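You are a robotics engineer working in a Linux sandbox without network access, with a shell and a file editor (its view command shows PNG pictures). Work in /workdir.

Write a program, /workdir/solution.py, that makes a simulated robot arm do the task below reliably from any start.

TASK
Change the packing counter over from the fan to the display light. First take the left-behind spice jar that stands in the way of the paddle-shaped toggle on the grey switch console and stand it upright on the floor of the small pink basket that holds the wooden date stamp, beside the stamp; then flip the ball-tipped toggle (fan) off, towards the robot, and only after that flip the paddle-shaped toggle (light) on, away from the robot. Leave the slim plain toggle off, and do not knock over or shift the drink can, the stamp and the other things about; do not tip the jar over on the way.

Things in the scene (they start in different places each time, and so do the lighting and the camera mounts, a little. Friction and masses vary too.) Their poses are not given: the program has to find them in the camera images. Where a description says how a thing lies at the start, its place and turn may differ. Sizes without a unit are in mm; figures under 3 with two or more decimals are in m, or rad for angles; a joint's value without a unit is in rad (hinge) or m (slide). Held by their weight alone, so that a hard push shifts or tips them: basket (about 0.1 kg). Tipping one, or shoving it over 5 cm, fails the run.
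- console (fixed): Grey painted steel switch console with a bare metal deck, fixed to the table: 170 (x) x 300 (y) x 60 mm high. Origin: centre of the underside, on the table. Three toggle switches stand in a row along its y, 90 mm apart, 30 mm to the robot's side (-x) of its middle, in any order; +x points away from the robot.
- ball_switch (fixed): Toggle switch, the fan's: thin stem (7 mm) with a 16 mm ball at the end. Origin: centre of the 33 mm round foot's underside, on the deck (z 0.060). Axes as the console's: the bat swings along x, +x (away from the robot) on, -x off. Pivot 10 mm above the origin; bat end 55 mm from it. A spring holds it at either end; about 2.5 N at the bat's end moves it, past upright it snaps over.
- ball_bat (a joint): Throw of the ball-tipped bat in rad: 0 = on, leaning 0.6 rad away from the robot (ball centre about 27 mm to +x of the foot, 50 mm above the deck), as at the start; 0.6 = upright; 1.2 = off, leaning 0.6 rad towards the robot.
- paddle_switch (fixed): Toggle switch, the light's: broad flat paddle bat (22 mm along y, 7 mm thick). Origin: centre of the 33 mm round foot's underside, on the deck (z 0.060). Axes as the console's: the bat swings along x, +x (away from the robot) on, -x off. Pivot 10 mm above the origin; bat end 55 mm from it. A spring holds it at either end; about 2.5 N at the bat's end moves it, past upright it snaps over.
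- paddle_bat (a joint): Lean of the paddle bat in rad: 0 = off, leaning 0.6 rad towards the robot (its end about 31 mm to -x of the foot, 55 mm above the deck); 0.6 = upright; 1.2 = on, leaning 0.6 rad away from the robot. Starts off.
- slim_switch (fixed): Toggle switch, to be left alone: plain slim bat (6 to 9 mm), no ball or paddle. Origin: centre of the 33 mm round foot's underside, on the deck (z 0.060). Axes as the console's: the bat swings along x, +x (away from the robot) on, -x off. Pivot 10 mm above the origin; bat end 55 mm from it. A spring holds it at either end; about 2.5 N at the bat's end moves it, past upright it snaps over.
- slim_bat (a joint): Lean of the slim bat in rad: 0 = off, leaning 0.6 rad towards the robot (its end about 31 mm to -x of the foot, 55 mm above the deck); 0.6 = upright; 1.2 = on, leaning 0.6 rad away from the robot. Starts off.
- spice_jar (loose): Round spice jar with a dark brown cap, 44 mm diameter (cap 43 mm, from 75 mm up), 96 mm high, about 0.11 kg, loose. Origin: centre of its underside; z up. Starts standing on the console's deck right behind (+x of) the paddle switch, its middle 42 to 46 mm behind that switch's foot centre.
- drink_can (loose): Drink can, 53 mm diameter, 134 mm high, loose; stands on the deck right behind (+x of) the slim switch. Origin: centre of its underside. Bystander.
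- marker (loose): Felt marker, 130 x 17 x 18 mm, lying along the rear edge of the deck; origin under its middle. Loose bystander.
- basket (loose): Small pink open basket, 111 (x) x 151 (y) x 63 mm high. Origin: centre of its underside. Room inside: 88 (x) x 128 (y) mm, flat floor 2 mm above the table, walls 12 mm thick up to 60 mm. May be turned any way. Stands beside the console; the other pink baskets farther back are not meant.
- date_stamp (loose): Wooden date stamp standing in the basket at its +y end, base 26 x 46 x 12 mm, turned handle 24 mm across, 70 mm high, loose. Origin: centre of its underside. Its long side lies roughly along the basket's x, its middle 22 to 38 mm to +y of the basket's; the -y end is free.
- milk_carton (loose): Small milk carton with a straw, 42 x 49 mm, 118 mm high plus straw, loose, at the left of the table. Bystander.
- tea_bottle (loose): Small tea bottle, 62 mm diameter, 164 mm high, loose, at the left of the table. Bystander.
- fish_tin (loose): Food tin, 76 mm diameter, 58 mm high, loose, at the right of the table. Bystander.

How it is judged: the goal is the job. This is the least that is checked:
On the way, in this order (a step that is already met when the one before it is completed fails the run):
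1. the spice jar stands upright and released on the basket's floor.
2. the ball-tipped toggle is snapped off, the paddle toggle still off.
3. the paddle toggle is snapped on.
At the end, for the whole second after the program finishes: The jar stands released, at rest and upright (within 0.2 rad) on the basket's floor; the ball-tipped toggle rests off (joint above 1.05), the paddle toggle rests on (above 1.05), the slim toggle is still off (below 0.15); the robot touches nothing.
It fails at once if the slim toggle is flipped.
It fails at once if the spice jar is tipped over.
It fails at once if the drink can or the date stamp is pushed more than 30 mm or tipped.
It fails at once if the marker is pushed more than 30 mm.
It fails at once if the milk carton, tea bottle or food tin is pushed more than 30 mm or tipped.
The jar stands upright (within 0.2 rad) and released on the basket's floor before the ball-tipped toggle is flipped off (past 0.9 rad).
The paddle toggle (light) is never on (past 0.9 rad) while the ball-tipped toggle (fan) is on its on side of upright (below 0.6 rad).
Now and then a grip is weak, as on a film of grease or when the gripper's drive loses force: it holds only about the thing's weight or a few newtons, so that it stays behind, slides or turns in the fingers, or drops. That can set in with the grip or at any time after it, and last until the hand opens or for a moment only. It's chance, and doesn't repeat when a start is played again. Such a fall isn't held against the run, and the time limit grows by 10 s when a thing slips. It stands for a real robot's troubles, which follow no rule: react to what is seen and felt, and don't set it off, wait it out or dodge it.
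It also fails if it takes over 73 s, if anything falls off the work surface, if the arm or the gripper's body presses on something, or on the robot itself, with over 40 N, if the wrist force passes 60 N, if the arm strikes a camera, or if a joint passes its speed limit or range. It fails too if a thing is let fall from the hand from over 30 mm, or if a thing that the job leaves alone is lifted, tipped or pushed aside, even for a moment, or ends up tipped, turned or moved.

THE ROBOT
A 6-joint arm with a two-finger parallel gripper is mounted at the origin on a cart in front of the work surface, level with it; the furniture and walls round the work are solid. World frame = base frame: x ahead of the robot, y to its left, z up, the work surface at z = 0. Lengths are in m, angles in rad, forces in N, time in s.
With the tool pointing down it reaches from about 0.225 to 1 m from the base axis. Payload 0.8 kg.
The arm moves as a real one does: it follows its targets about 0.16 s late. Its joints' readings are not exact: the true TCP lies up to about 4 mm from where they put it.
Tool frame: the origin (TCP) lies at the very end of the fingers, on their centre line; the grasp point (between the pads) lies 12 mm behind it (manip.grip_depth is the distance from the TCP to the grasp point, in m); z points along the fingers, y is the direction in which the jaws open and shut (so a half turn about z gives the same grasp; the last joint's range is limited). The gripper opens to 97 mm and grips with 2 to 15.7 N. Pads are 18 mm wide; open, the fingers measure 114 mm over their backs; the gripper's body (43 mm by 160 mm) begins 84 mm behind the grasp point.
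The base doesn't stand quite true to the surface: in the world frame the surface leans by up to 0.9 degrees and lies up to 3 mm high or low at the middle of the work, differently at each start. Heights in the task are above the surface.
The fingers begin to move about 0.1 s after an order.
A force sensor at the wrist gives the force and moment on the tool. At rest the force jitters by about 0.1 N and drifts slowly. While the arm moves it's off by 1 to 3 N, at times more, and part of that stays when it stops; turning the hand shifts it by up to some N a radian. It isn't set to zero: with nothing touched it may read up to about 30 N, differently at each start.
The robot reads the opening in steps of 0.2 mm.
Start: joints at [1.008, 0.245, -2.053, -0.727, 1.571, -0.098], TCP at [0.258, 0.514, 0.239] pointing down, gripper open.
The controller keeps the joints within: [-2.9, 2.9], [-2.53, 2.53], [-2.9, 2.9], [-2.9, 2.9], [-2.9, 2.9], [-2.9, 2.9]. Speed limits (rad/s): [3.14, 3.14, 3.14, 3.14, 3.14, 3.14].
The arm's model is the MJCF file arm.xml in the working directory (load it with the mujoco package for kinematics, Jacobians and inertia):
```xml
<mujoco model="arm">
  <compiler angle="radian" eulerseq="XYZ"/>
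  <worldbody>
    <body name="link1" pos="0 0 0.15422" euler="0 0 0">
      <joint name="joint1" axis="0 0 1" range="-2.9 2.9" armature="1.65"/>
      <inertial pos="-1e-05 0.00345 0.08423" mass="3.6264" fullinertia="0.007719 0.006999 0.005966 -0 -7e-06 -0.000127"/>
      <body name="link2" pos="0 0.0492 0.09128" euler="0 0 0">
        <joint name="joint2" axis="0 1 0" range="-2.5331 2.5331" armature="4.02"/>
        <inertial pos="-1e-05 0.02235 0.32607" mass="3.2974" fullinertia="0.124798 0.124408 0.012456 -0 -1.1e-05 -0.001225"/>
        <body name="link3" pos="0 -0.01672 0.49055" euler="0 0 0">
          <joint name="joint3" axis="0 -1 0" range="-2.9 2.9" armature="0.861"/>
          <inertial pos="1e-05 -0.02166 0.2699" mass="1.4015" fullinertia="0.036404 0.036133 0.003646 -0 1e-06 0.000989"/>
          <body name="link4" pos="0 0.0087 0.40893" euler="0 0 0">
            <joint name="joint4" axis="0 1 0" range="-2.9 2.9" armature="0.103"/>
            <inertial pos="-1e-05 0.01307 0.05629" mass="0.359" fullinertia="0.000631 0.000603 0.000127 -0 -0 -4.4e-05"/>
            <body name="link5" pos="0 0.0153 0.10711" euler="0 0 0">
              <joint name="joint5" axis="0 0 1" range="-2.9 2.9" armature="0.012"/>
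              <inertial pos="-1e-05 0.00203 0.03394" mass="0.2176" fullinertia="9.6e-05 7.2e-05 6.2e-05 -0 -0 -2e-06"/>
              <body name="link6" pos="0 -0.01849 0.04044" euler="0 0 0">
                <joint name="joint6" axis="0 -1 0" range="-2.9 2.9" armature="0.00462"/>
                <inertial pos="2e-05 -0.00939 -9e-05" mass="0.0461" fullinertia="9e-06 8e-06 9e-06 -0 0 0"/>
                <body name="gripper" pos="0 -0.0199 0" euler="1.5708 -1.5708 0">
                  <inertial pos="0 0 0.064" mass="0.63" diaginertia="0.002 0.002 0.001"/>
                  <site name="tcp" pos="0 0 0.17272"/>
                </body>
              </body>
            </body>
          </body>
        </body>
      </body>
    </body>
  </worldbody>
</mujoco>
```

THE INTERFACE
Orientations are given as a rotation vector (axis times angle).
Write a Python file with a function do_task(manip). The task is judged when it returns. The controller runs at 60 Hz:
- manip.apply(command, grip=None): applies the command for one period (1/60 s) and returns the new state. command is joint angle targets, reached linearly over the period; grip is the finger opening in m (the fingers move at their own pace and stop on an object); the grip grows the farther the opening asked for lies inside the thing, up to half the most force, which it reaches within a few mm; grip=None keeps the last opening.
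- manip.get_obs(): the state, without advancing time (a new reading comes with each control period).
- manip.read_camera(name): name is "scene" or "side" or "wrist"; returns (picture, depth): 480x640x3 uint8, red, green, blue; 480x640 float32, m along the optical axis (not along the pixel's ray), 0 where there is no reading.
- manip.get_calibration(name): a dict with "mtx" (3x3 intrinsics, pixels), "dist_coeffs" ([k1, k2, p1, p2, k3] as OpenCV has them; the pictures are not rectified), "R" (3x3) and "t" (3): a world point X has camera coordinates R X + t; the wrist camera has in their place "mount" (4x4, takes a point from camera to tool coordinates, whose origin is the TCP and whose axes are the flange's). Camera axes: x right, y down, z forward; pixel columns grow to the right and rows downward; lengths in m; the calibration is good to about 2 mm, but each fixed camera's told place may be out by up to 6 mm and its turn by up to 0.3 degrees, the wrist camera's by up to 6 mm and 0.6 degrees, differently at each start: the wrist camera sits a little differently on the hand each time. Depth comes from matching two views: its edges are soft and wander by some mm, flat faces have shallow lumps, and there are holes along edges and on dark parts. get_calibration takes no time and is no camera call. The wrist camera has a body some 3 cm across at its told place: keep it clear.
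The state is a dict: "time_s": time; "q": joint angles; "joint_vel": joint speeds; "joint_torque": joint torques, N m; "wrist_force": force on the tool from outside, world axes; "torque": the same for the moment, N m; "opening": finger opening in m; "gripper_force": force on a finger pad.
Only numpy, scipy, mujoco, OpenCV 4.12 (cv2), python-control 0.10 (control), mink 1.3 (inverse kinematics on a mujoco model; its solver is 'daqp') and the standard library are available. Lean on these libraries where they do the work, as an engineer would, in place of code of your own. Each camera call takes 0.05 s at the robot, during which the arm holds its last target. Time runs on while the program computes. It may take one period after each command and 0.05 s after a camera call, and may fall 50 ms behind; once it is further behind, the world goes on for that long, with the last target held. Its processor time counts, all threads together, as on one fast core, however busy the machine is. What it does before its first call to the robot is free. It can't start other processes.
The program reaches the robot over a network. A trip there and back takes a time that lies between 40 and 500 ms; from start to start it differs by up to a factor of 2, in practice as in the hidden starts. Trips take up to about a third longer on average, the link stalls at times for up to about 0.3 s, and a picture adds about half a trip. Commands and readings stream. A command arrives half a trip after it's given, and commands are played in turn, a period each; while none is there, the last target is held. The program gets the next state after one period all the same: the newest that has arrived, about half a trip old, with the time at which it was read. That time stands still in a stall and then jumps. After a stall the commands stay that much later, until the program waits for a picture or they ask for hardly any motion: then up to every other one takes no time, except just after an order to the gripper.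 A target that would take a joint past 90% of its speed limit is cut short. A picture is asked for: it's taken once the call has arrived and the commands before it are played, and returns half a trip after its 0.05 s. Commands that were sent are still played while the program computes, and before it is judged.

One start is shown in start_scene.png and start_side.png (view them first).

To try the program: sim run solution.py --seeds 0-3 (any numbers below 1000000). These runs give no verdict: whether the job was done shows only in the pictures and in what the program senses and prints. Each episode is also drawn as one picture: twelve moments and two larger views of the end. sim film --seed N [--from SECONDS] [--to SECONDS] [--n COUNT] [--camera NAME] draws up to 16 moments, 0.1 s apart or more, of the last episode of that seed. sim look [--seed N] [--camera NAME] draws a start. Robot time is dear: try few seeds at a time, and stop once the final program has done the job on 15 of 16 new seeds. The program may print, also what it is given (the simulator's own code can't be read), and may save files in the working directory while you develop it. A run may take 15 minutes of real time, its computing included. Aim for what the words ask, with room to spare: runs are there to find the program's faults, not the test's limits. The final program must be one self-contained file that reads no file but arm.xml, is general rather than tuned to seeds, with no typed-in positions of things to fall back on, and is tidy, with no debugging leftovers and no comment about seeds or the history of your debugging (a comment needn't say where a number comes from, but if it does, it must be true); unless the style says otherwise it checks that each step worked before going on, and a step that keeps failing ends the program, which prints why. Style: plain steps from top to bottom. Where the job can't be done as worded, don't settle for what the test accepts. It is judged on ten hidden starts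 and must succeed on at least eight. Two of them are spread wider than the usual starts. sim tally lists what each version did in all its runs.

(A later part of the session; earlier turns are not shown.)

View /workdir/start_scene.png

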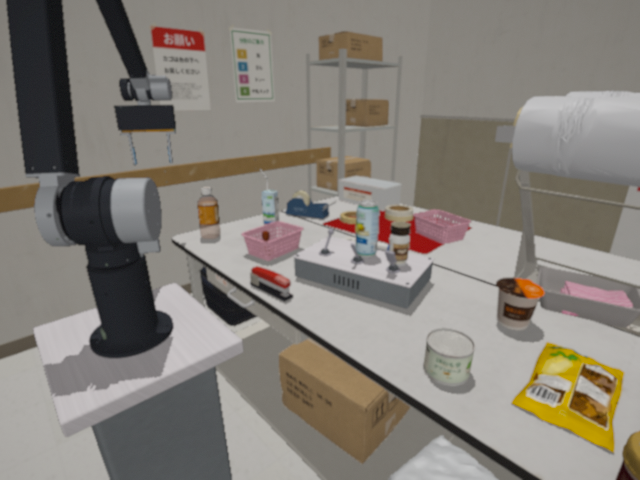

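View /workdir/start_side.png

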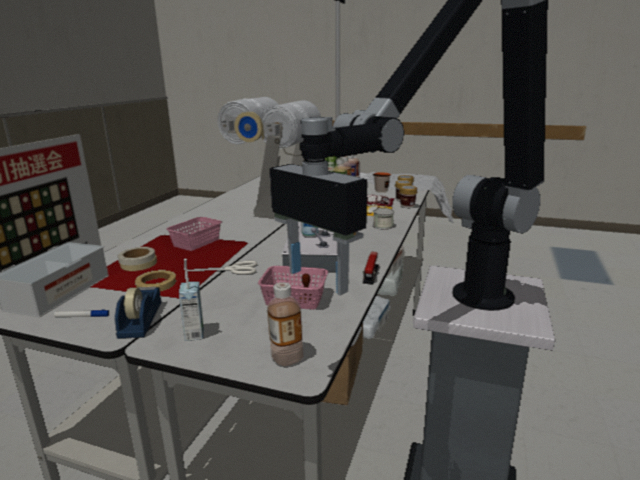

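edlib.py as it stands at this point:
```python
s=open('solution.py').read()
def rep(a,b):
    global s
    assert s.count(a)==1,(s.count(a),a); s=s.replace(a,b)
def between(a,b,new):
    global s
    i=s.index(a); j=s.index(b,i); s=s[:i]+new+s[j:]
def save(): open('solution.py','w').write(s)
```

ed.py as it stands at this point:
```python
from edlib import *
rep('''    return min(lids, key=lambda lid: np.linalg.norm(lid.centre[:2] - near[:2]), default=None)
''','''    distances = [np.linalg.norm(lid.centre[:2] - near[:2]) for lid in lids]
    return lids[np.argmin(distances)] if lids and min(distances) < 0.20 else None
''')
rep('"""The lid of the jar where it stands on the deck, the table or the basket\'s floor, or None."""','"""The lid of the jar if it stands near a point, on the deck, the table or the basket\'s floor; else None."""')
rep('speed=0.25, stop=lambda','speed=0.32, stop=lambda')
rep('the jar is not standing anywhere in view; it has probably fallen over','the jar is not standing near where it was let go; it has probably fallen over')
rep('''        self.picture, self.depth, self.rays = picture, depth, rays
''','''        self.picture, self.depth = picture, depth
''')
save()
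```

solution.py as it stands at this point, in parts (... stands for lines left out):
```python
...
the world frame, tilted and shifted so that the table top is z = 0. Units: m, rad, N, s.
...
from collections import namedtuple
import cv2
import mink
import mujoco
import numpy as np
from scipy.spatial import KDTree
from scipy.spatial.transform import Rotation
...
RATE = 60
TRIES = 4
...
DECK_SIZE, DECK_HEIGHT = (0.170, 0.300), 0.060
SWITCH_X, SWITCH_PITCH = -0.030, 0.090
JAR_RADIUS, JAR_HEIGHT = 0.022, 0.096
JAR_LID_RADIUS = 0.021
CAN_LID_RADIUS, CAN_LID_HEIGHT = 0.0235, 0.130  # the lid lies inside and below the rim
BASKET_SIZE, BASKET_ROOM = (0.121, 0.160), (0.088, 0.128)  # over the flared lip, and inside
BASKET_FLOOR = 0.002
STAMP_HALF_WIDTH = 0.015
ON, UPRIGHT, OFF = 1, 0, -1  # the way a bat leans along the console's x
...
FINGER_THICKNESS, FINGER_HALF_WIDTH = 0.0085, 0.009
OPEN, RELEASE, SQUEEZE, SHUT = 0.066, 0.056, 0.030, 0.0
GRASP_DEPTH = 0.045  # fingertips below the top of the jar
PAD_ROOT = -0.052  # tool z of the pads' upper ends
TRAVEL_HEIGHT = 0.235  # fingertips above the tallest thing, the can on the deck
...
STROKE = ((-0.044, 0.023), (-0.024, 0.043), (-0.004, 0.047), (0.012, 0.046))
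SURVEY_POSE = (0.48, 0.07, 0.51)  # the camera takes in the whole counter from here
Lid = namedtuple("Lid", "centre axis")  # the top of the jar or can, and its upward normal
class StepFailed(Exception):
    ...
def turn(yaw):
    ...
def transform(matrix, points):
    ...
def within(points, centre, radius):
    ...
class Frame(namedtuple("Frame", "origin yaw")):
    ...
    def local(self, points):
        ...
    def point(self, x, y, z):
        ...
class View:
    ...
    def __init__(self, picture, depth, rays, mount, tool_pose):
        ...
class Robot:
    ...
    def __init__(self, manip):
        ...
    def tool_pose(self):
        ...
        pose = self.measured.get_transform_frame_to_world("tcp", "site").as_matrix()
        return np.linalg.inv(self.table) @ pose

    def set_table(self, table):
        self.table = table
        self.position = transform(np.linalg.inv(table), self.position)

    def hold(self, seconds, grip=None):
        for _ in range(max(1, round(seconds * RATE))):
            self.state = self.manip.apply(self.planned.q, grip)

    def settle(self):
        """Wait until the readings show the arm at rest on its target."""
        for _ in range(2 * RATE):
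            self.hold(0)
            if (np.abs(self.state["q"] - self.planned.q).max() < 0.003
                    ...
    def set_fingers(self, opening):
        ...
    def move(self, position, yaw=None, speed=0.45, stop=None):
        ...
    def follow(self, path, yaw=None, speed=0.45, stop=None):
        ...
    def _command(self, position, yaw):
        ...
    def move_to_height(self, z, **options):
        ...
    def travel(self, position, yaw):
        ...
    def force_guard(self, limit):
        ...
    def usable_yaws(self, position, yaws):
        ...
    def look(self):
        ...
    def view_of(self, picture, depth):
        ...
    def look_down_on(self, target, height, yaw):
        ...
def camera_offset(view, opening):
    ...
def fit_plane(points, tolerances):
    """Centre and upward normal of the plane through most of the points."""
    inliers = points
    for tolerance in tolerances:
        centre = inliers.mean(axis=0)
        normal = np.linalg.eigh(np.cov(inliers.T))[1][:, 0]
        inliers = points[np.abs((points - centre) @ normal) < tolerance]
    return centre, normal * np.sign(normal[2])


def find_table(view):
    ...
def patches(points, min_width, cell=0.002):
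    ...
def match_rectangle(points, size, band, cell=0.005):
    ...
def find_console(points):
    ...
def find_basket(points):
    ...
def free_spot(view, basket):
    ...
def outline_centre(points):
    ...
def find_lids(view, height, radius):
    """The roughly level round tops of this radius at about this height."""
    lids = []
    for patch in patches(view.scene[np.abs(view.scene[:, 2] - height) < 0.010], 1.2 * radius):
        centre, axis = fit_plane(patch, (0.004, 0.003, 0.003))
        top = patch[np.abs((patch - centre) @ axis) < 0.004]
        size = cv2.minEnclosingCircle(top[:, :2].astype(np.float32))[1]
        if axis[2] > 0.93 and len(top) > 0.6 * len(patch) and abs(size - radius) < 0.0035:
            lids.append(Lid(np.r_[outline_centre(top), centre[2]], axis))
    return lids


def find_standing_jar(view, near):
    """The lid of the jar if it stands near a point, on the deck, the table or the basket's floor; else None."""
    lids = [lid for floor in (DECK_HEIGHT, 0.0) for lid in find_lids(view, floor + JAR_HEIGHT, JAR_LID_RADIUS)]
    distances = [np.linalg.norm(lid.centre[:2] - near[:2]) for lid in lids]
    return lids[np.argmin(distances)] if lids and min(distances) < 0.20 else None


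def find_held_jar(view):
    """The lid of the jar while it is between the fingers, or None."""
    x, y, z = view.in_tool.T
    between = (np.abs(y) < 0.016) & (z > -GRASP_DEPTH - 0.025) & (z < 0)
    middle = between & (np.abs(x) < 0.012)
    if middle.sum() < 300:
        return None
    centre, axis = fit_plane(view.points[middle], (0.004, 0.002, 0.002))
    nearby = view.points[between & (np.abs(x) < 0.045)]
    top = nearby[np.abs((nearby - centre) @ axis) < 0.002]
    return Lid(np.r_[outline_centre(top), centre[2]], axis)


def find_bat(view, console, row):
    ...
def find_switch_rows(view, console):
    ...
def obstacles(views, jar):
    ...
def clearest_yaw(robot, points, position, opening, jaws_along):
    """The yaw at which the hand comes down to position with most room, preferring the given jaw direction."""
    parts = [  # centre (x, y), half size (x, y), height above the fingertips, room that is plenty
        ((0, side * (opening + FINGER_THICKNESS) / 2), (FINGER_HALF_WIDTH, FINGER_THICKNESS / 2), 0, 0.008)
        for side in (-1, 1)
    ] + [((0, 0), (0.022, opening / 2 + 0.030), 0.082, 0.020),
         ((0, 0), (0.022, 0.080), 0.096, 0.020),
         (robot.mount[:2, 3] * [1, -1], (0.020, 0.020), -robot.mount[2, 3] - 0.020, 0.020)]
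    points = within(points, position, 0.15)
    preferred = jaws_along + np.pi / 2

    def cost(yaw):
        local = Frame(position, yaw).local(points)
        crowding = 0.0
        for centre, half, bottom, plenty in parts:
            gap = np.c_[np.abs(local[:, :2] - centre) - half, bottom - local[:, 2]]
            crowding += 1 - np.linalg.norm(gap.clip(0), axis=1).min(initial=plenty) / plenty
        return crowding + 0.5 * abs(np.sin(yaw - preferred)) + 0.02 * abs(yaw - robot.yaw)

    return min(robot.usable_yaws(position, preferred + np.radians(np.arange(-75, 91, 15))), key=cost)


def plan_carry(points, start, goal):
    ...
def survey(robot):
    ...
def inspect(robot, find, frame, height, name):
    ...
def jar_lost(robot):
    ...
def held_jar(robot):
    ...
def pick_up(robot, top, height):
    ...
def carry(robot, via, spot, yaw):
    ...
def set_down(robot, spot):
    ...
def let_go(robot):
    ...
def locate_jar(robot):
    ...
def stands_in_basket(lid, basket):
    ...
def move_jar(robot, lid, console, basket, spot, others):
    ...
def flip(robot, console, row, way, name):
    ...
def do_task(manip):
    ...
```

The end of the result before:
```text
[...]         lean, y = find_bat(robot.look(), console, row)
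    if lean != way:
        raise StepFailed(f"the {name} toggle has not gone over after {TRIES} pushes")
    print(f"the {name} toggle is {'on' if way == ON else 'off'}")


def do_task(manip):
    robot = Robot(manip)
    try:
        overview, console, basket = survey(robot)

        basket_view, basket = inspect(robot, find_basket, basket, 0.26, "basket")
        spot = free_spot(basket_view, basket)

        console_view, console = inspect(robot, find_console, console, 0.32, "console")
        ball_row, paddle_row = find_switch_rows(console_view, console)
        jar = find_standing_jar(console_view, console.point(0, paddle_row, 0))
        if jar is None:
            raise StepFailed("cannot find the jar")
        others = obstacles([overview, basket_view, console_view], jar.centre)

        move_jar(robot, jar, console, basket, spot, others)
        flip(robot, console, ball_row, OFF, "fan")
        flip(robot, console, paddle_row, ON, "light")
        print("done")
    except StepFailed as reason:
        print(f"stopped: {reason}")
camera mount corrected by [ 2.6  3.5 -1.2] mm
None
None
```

```bash
cd /workdir; cat > ed.py <<'E'
import edlib
from edlib import *
rep('''    def hold(self, seconds, grip=None):
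        for _ in range(max(1, round(seconds * RATE))):
            self.state = self.manip.apply(self.planned.q, grip)
''','''    def tick(self, grip=None):
        """Send the planned joint angles, and an opening if one is given, for one period."""
        self.state = self.manip.apply(self.planned.q, grip)
''')
edlib.s=edlib.s.replace('.hold(0)','.tick()').replace('.hold(0, ','.tick(')
rep('''< tolerance]
    return centre''','''< tolerance]
        if len(inliers) < 10:
            break
    return centre''')
rep('''        size = cv2.minEnclosingCircle(top[:, :2].astype(np.float32))[1]
        if axis[2] > 0.93 and len(top) > 0.6 * len(patch) and abs(size - radius) < 0.0035:
''','''        flat = axis[2] > 0.93 and len(top) > 0.6 * len(patch)
        if flat and abs(cv2.minEnclosingCircle(top[:, :2].astype(np.float32))[1] - radius) < 0.0035:
''')
rep('''    return Lid(np.r_[outline_centre(top), centre[2]], axis)


def find_bat''','''    return Lid(np.r_[outline_centre(top), centre[2]], axis) if len(top) > 100 else None


def find_bat''')
between('    parts = [  # centre','    points = within(points, position','''    finger_y = (opening + FINGER_THICKNESS) / 2
    parts = [  # centre (x, y), half size (x, y), height above the fingertips, room that is plenty
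        ((0, finger_y), (FINGER_HALF_WIDTH, FINGER_THICKNESS / 2), 0, 0.008),
        ((0, -finger_y), (FINGER_HALF_WIDTH, FINGER_THICKNESS / 2), 0, 0.008),
        ((0, 0), (0.022, opening / 2 + 0.030), 0.082, 0.020),  # the fingers' roots
        ((0, 0), (0.022, 0.080), 0.096, 0.020),  # the body
        (robot.mount[:2, 3] * [1, -1], (0.020, 0.020), -robot.mount[2, 3] - 0.020, 0.020),  # the camera
    ]
''')
rep('"""The lid of the jar if it stands near a point, on the deck, the table or the basket\'s floor; else None."""','"""The jar\'s lid if it stands near a point on the deck, the table or the basket\'s floor, or None."""')
save()
E
python ed.py; grep -n "hold(" solution.py; sim run solution.py --seeds 100-107 | grep -v "drawn\|printed\|mount"
```

```text
seed 100: ran (40.17 s, 1.98 s of it while the program computed)
  peaks (forces smoothed over 0.04 s; joint_speed as a share of its limit): {'wrist_N': 9.96, 'joint_speed': 0.69}
    setting the jar down, gripped 45 mm below its top
    the jar stands in the basket, 2 mm from the spot, tilted 0.01 rad
    the fan toggle is off
    the light toggle is on
    done
seed 101: ran (39.06 s, 2.18 s of it while the program computed)
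  peaks (forces smoothed over 0.04 s; joint_speed as a share of its limit): {'wrist_N': 11.0, 'joint_speed': 0.64}
    setting the jar down, gripped 44 mm below its top
    the jar stands in the basket, 0 mm from the spot, tilted 0.00 rad
    the fan toggle is off
    the light toggle is on
    done
seed 102: ran (38.4 s, 1.62 s of it while the program computed)
  peaks (forces smoothed over 0.04 s; joint_speed as a share of its limit): {'wrist_N': 8.65, 'joint_speed': 0.71}
    setting the jar down, gripped 46 mm below its top
    the jar stands in the basket, 3 mm from the spot, tilted 0.01 rad
    the fan toggle is off
    the light toggle is on
    done
seed 103: ran (39.57 s, 2.14 s of it while the program computed)
  peaks (forces smoothed over 0.04 s; joint_speed as a share of its limit): {'wrist_N': 12.31, 'joint_speed': 0.59}
    setting the jar down, gripped 45 mm below its top
    the jar stands in the basket, 2 mm from the spot, tilted 0.01 rad
    the fan toggle is off
    the light toggle is on
    done
seed 104: ran (38.78 s, 1.99 s of it while the program computed)
  peaks (forces smoothed over 0.04 s; joint_speed as a share of its limit): {'wrist_N': 13.47, 'joint_speed': 0.7}
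    setting the jar down, gripped 46 mm below its top
    the jar stands in the basket, 3 mm from the spot, tilted 0.01 rad
    the fan toggle is off
    the light toggle is on
    done
seed 105: ran (43.83 s, 1.53 s of it while the program computed)
  peaks (forces smoothed over 0.04 s; joint_speed as a share of its limit): {'wrist_N': 15.71, 'joint_speed': 0.62}
    setting the jar down, gripped 45 mm below its top
    the jar stands in the basket, 2 mm from the spot, tilted 0.01 rad
    the fan toggle is off
    the light toggle is on
    done
seed 106: ran (39.88 s, 1.63 s of it while the program computed)
  peaks (forces smoothed over 0.04 s; joint_speed as a share of its limit): {'wrist_N': 16.95, 'joint_speed': 0.59}
    setting the jar down, gripped 46 mm below its top
    the jar stands in the basket, 2 mm from the spot, tilted 0.02 rad
    the fan toggle is off
    the light toggle is on
    done
seed 107: ran (38.61 s, 1.96 s of it while the program computed)
  peaks (forces smoothed over 0.04 s; joint_speed as a share of its limit): {'wrist_N': 13.81, 'joint_speed': 0.49}
    setting the jar down, gripped 45 mm below its top
    the jar stands in the basket, 3 mm from the spot, tilted 0.01 rad
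    the fan toggle is off
    the light toggle is on
    done
8 run
```

```bash
cd /workdir; sim run solution.py --seeds 108-115 | grep -v "drawn\|printed\|mount"; python - <<'E'
import cv2,glob,numpy as np
for n,rg in enumerate((range(100,108),range(108,116))):
    I=[]
    for s in rg:
        im=cv2.imread(sorted(glob.glob(f'pics/film_*_{s}.png'))[-1])[675:]; im=cv2.resize(im,(1000,375)); cv2.putText(im,str(s),(10,40),0,1,(0,0,255),2); I.append(im)
    cv2.imwrite(f'm{n}.png',np.vstack([np.hstack(I[i:i+2]) for i in range(0,8,2)]))
E
```

View /workdir/m0.png

View /workdir/m1.png

```text
seed 108: ran (38.96 s, 1.43 s of it while the program computed)
  peaks (forces smoothed over 0.04 s; joint_speed as a share of its limit): {'wrist_N': 13.3, 'joint_speed': 0.68}
    setting the jar down, gripped 44 mm below its top
    the jar stands in the basket, 1 mm from the spot, tilted 0.01 rad
    the fan toggle is off
    the light toggle is on
    done
seed 109: ran (40.68 s, 1.15 s of it while the program computed)
  peaks (forces smoothed over 0.04 s; joint_speed as a share of its limit): {'wrist_N': 12.03, 'joint_speed': 0.65}
    setting the jar down, gripped 45 mm below its top
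    the jar stands in the basket, 2 mm from the spot, tilted 0.01 rad
    the fan toggle is off
    the light toggle is on
    done
seed 110: ran (39.08 s, 1.31 s of it while the program computed)
  peaks (forces smoothed over 0.04 s; joint_speed as a share of its limit): {'wrist_N': 16.45, 'joint_speed': 0.54}
    setting the jar down, gripped 45 mm below its top
    the jar stands in the basket, 4 mm from the spot, tilted 0.03 rad
    the fan toggle is off
    the light toggle is on
    done
seed 111: ran (47.81 s, 1.27 s of it while the program computed)
  peaks (forces smoothed over 0.04 s; joint_speed as a share of its limit): {'wrist_N': 16.58, 'joint_speed': 0.51}
    the jar slid 42 mm in the fingers; putting it back to grip again
    setting the jar down, gripped 3 mm below its top
    setting the jar down, gripped 45 mm below its top
    the jar stands in the basket, 2 mm from the spot, tilted 0.01 rad
    the fan toggle is off
    the light toggle is on
    done
seed 112: ran (37.99 s, 1.53 s of it while the program computed)
  peaks (forces smoothed over 0.04 s; joint_speed as a share of its limit): {'wrist_N': 13.48, 'joint_speed': 0.71}
    setting the jar down, gripped 45 mm below its top
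    the jar stands in the basket, 3 mm from the spot, tilted 0.01 rad
    the fan toggle is off
    the light toggle is on
    done
seed 113: ran (40.34 s, 1.65 s of it while the program computed)
  peaks (forces smoothed over 0.04 s; joint_speed as a share of its limit): {'wrist_N': 16.78, 'joint_speed': 0.71}
    setting the jar down, gripped 45 mm below its top
    the jar stands in the basket, 2 mm from the spot, tilted 0.01 rad
    the fan toggle is off
    the light toggle is on
    done
seed 114: ran (40.88 s, 1.24 s of it while the program computed)
  peaks (forces smoothed over 0.04 s; joint_speed as a share of its limit): {'wrist_N': 16.01, 'joint_speed': 0.62}
    setting the jar down, gripped 45 mm below its top
    the jar stands in the basket, 4 mm from the spot, tilted 0.03 rad
    the fan toggle is off
    the light toggle is on
    done
seed 115: ran (57.24 s, 2.08 s of it while the program computed)
  peaks (forces smoothed over 0.04 s; joint_speed as a share of its limit): {'wrist_N': 18.39, 'joint_speed': 0.7}
    the jar slid 38 mm in the fingers; putting it back to grip again
    setting the jar down, gripped 7 mm below its top
    the jar slid 42 mm in the fingers; putting it back to grip again
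    setting the jar down, gripped 3 mm below its top
    setting the jar down, gripped 44 mm below its top
    the jar stands in the basket, 4 mm from the spot, tilted 0.02 rad
    the fan toggle is off
    the light toggle is on
    done
8 run
```

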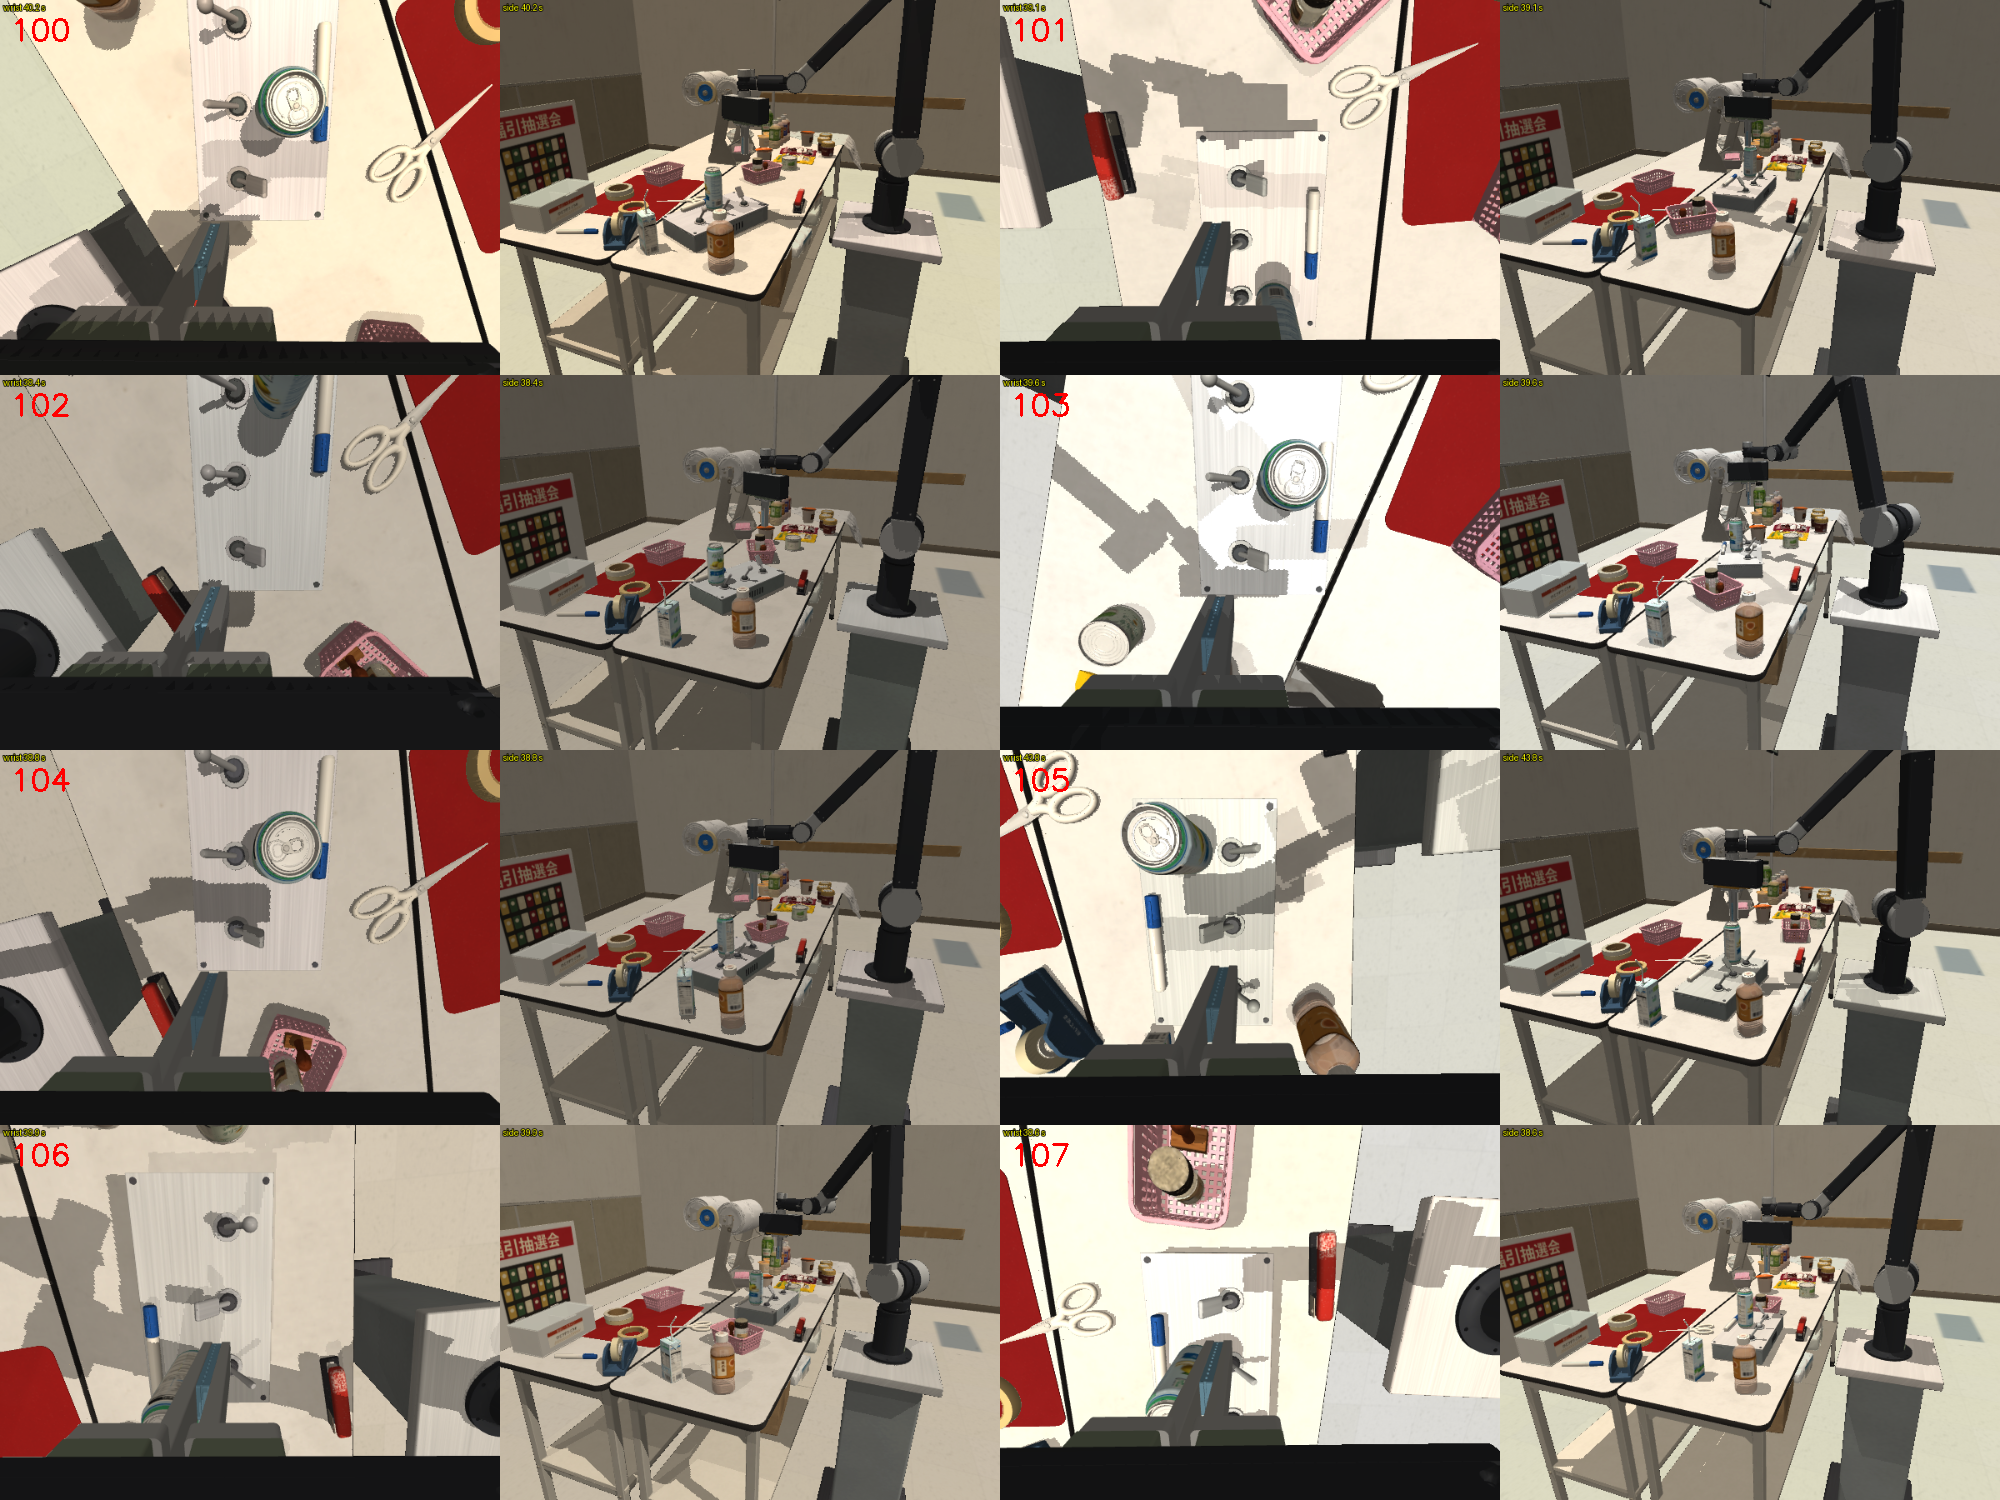

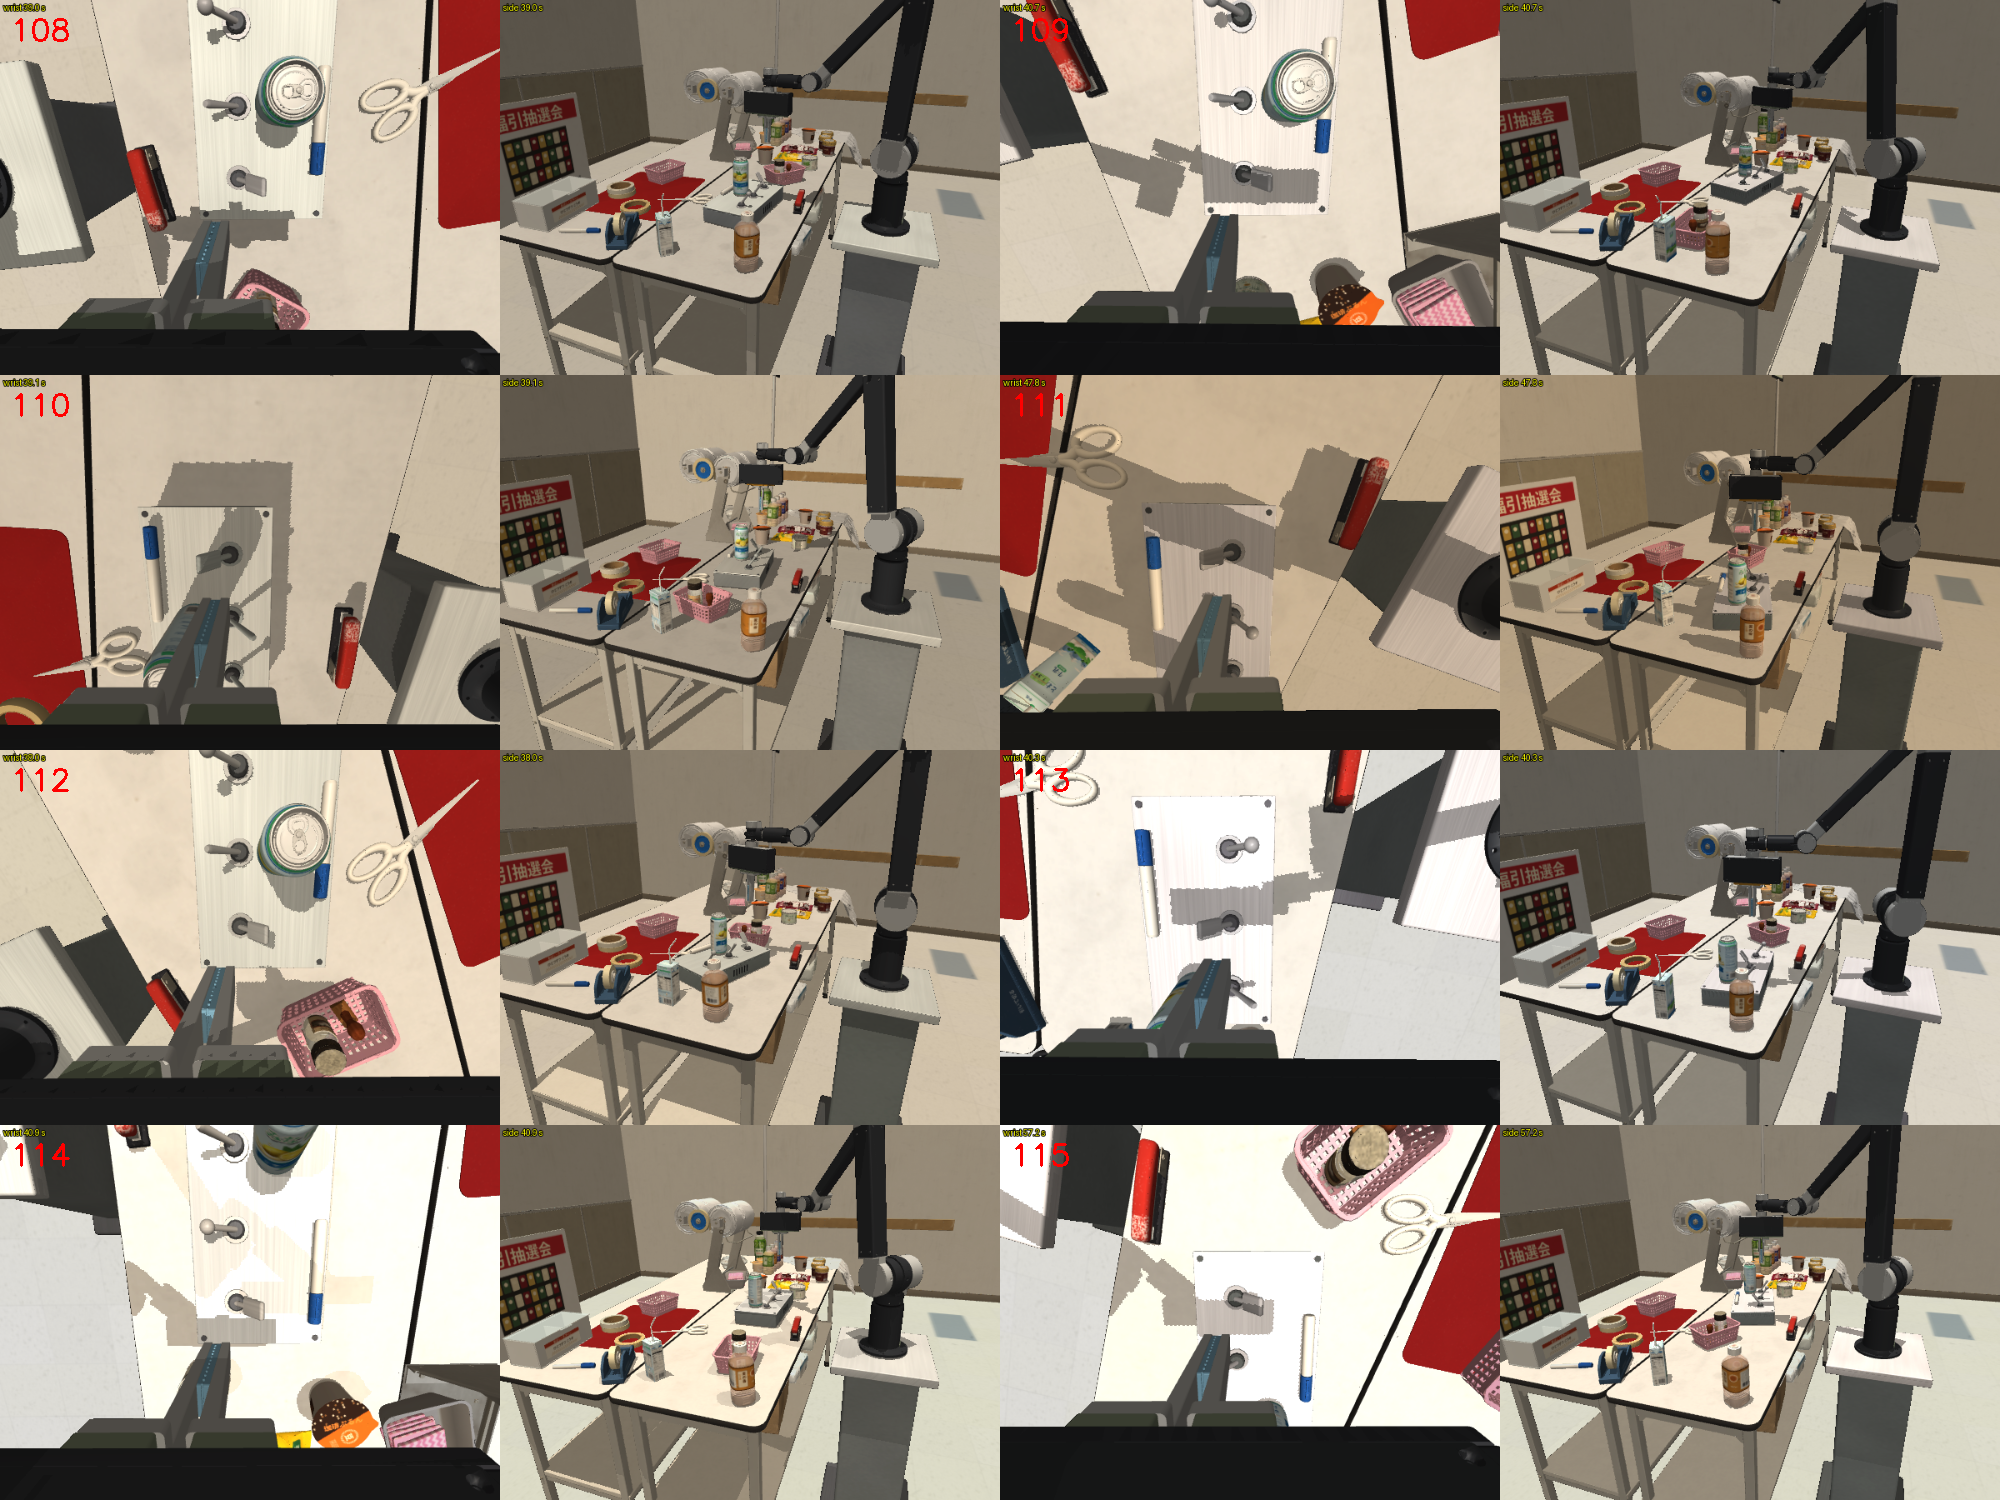

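```bash
cd /workdir; sim tally | cut -c1-220 | tail -40; rm -rf data __pycache__ m.png m?.png dev.py devtail.py ed.py edlib.py f.py inj*.py off*.py old_colour.py pl.py probe?.py st.py touch.py v.py; ls
```

```text
version 1, probe0.py: 1 runs, on seeds 1; peak wrist force 0 N, highest fall 0 mm, largest shift of a thing to be left alone 1 mm
version 2, probe1.py: 3 runs, on seeds 1-3; peak wrist force 1 N, highest fall 0 mm, largest shift of a thing to be left alone 1 mm
version 3, dev.py: 2 runs, on seeds 1-2; peak wrist force 32 N, highest fall 0 mm, largest shift of a thing to be left alone 1 mm
version 4, dev.py: 4 runs, on seeds 3-6; peak wrist force 35 N, highest fall 0 mm, largest shift of a thing to be left alone 0 mm
version 5, dev.py: 3 runs, on seeds 4-6; peak wrist force 14 N, highest fall 0 mm, largest shift of a thing to be left alone 0 mm
version 6, dev.py: 8 runs, on seeds 10-17; peak wrist force 14 N, highest fall 0 mm, largest shift of a thing to be left alone 1 mm
version 7, inj1.py: 1 runs, on seeds 15; peak wrist force 17 N, highest fall 7 mm, largest shift of a thing to be left alone 1 mm
version 8, inj2.py: 1 runs, on seeds 10; peak wrist force 4 N, highest fall 74 mm, largest shift of a thing to be left alone 1 mm
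version 9, solution.py as it stands: 16 runs, on seeds 100-115; peak wrist force 18 N, highest fall 0 mm, largest shift of a thing to be left alone 1 mm
arm.xml
pics
solution.py
start_scene.png
start_side.png
```

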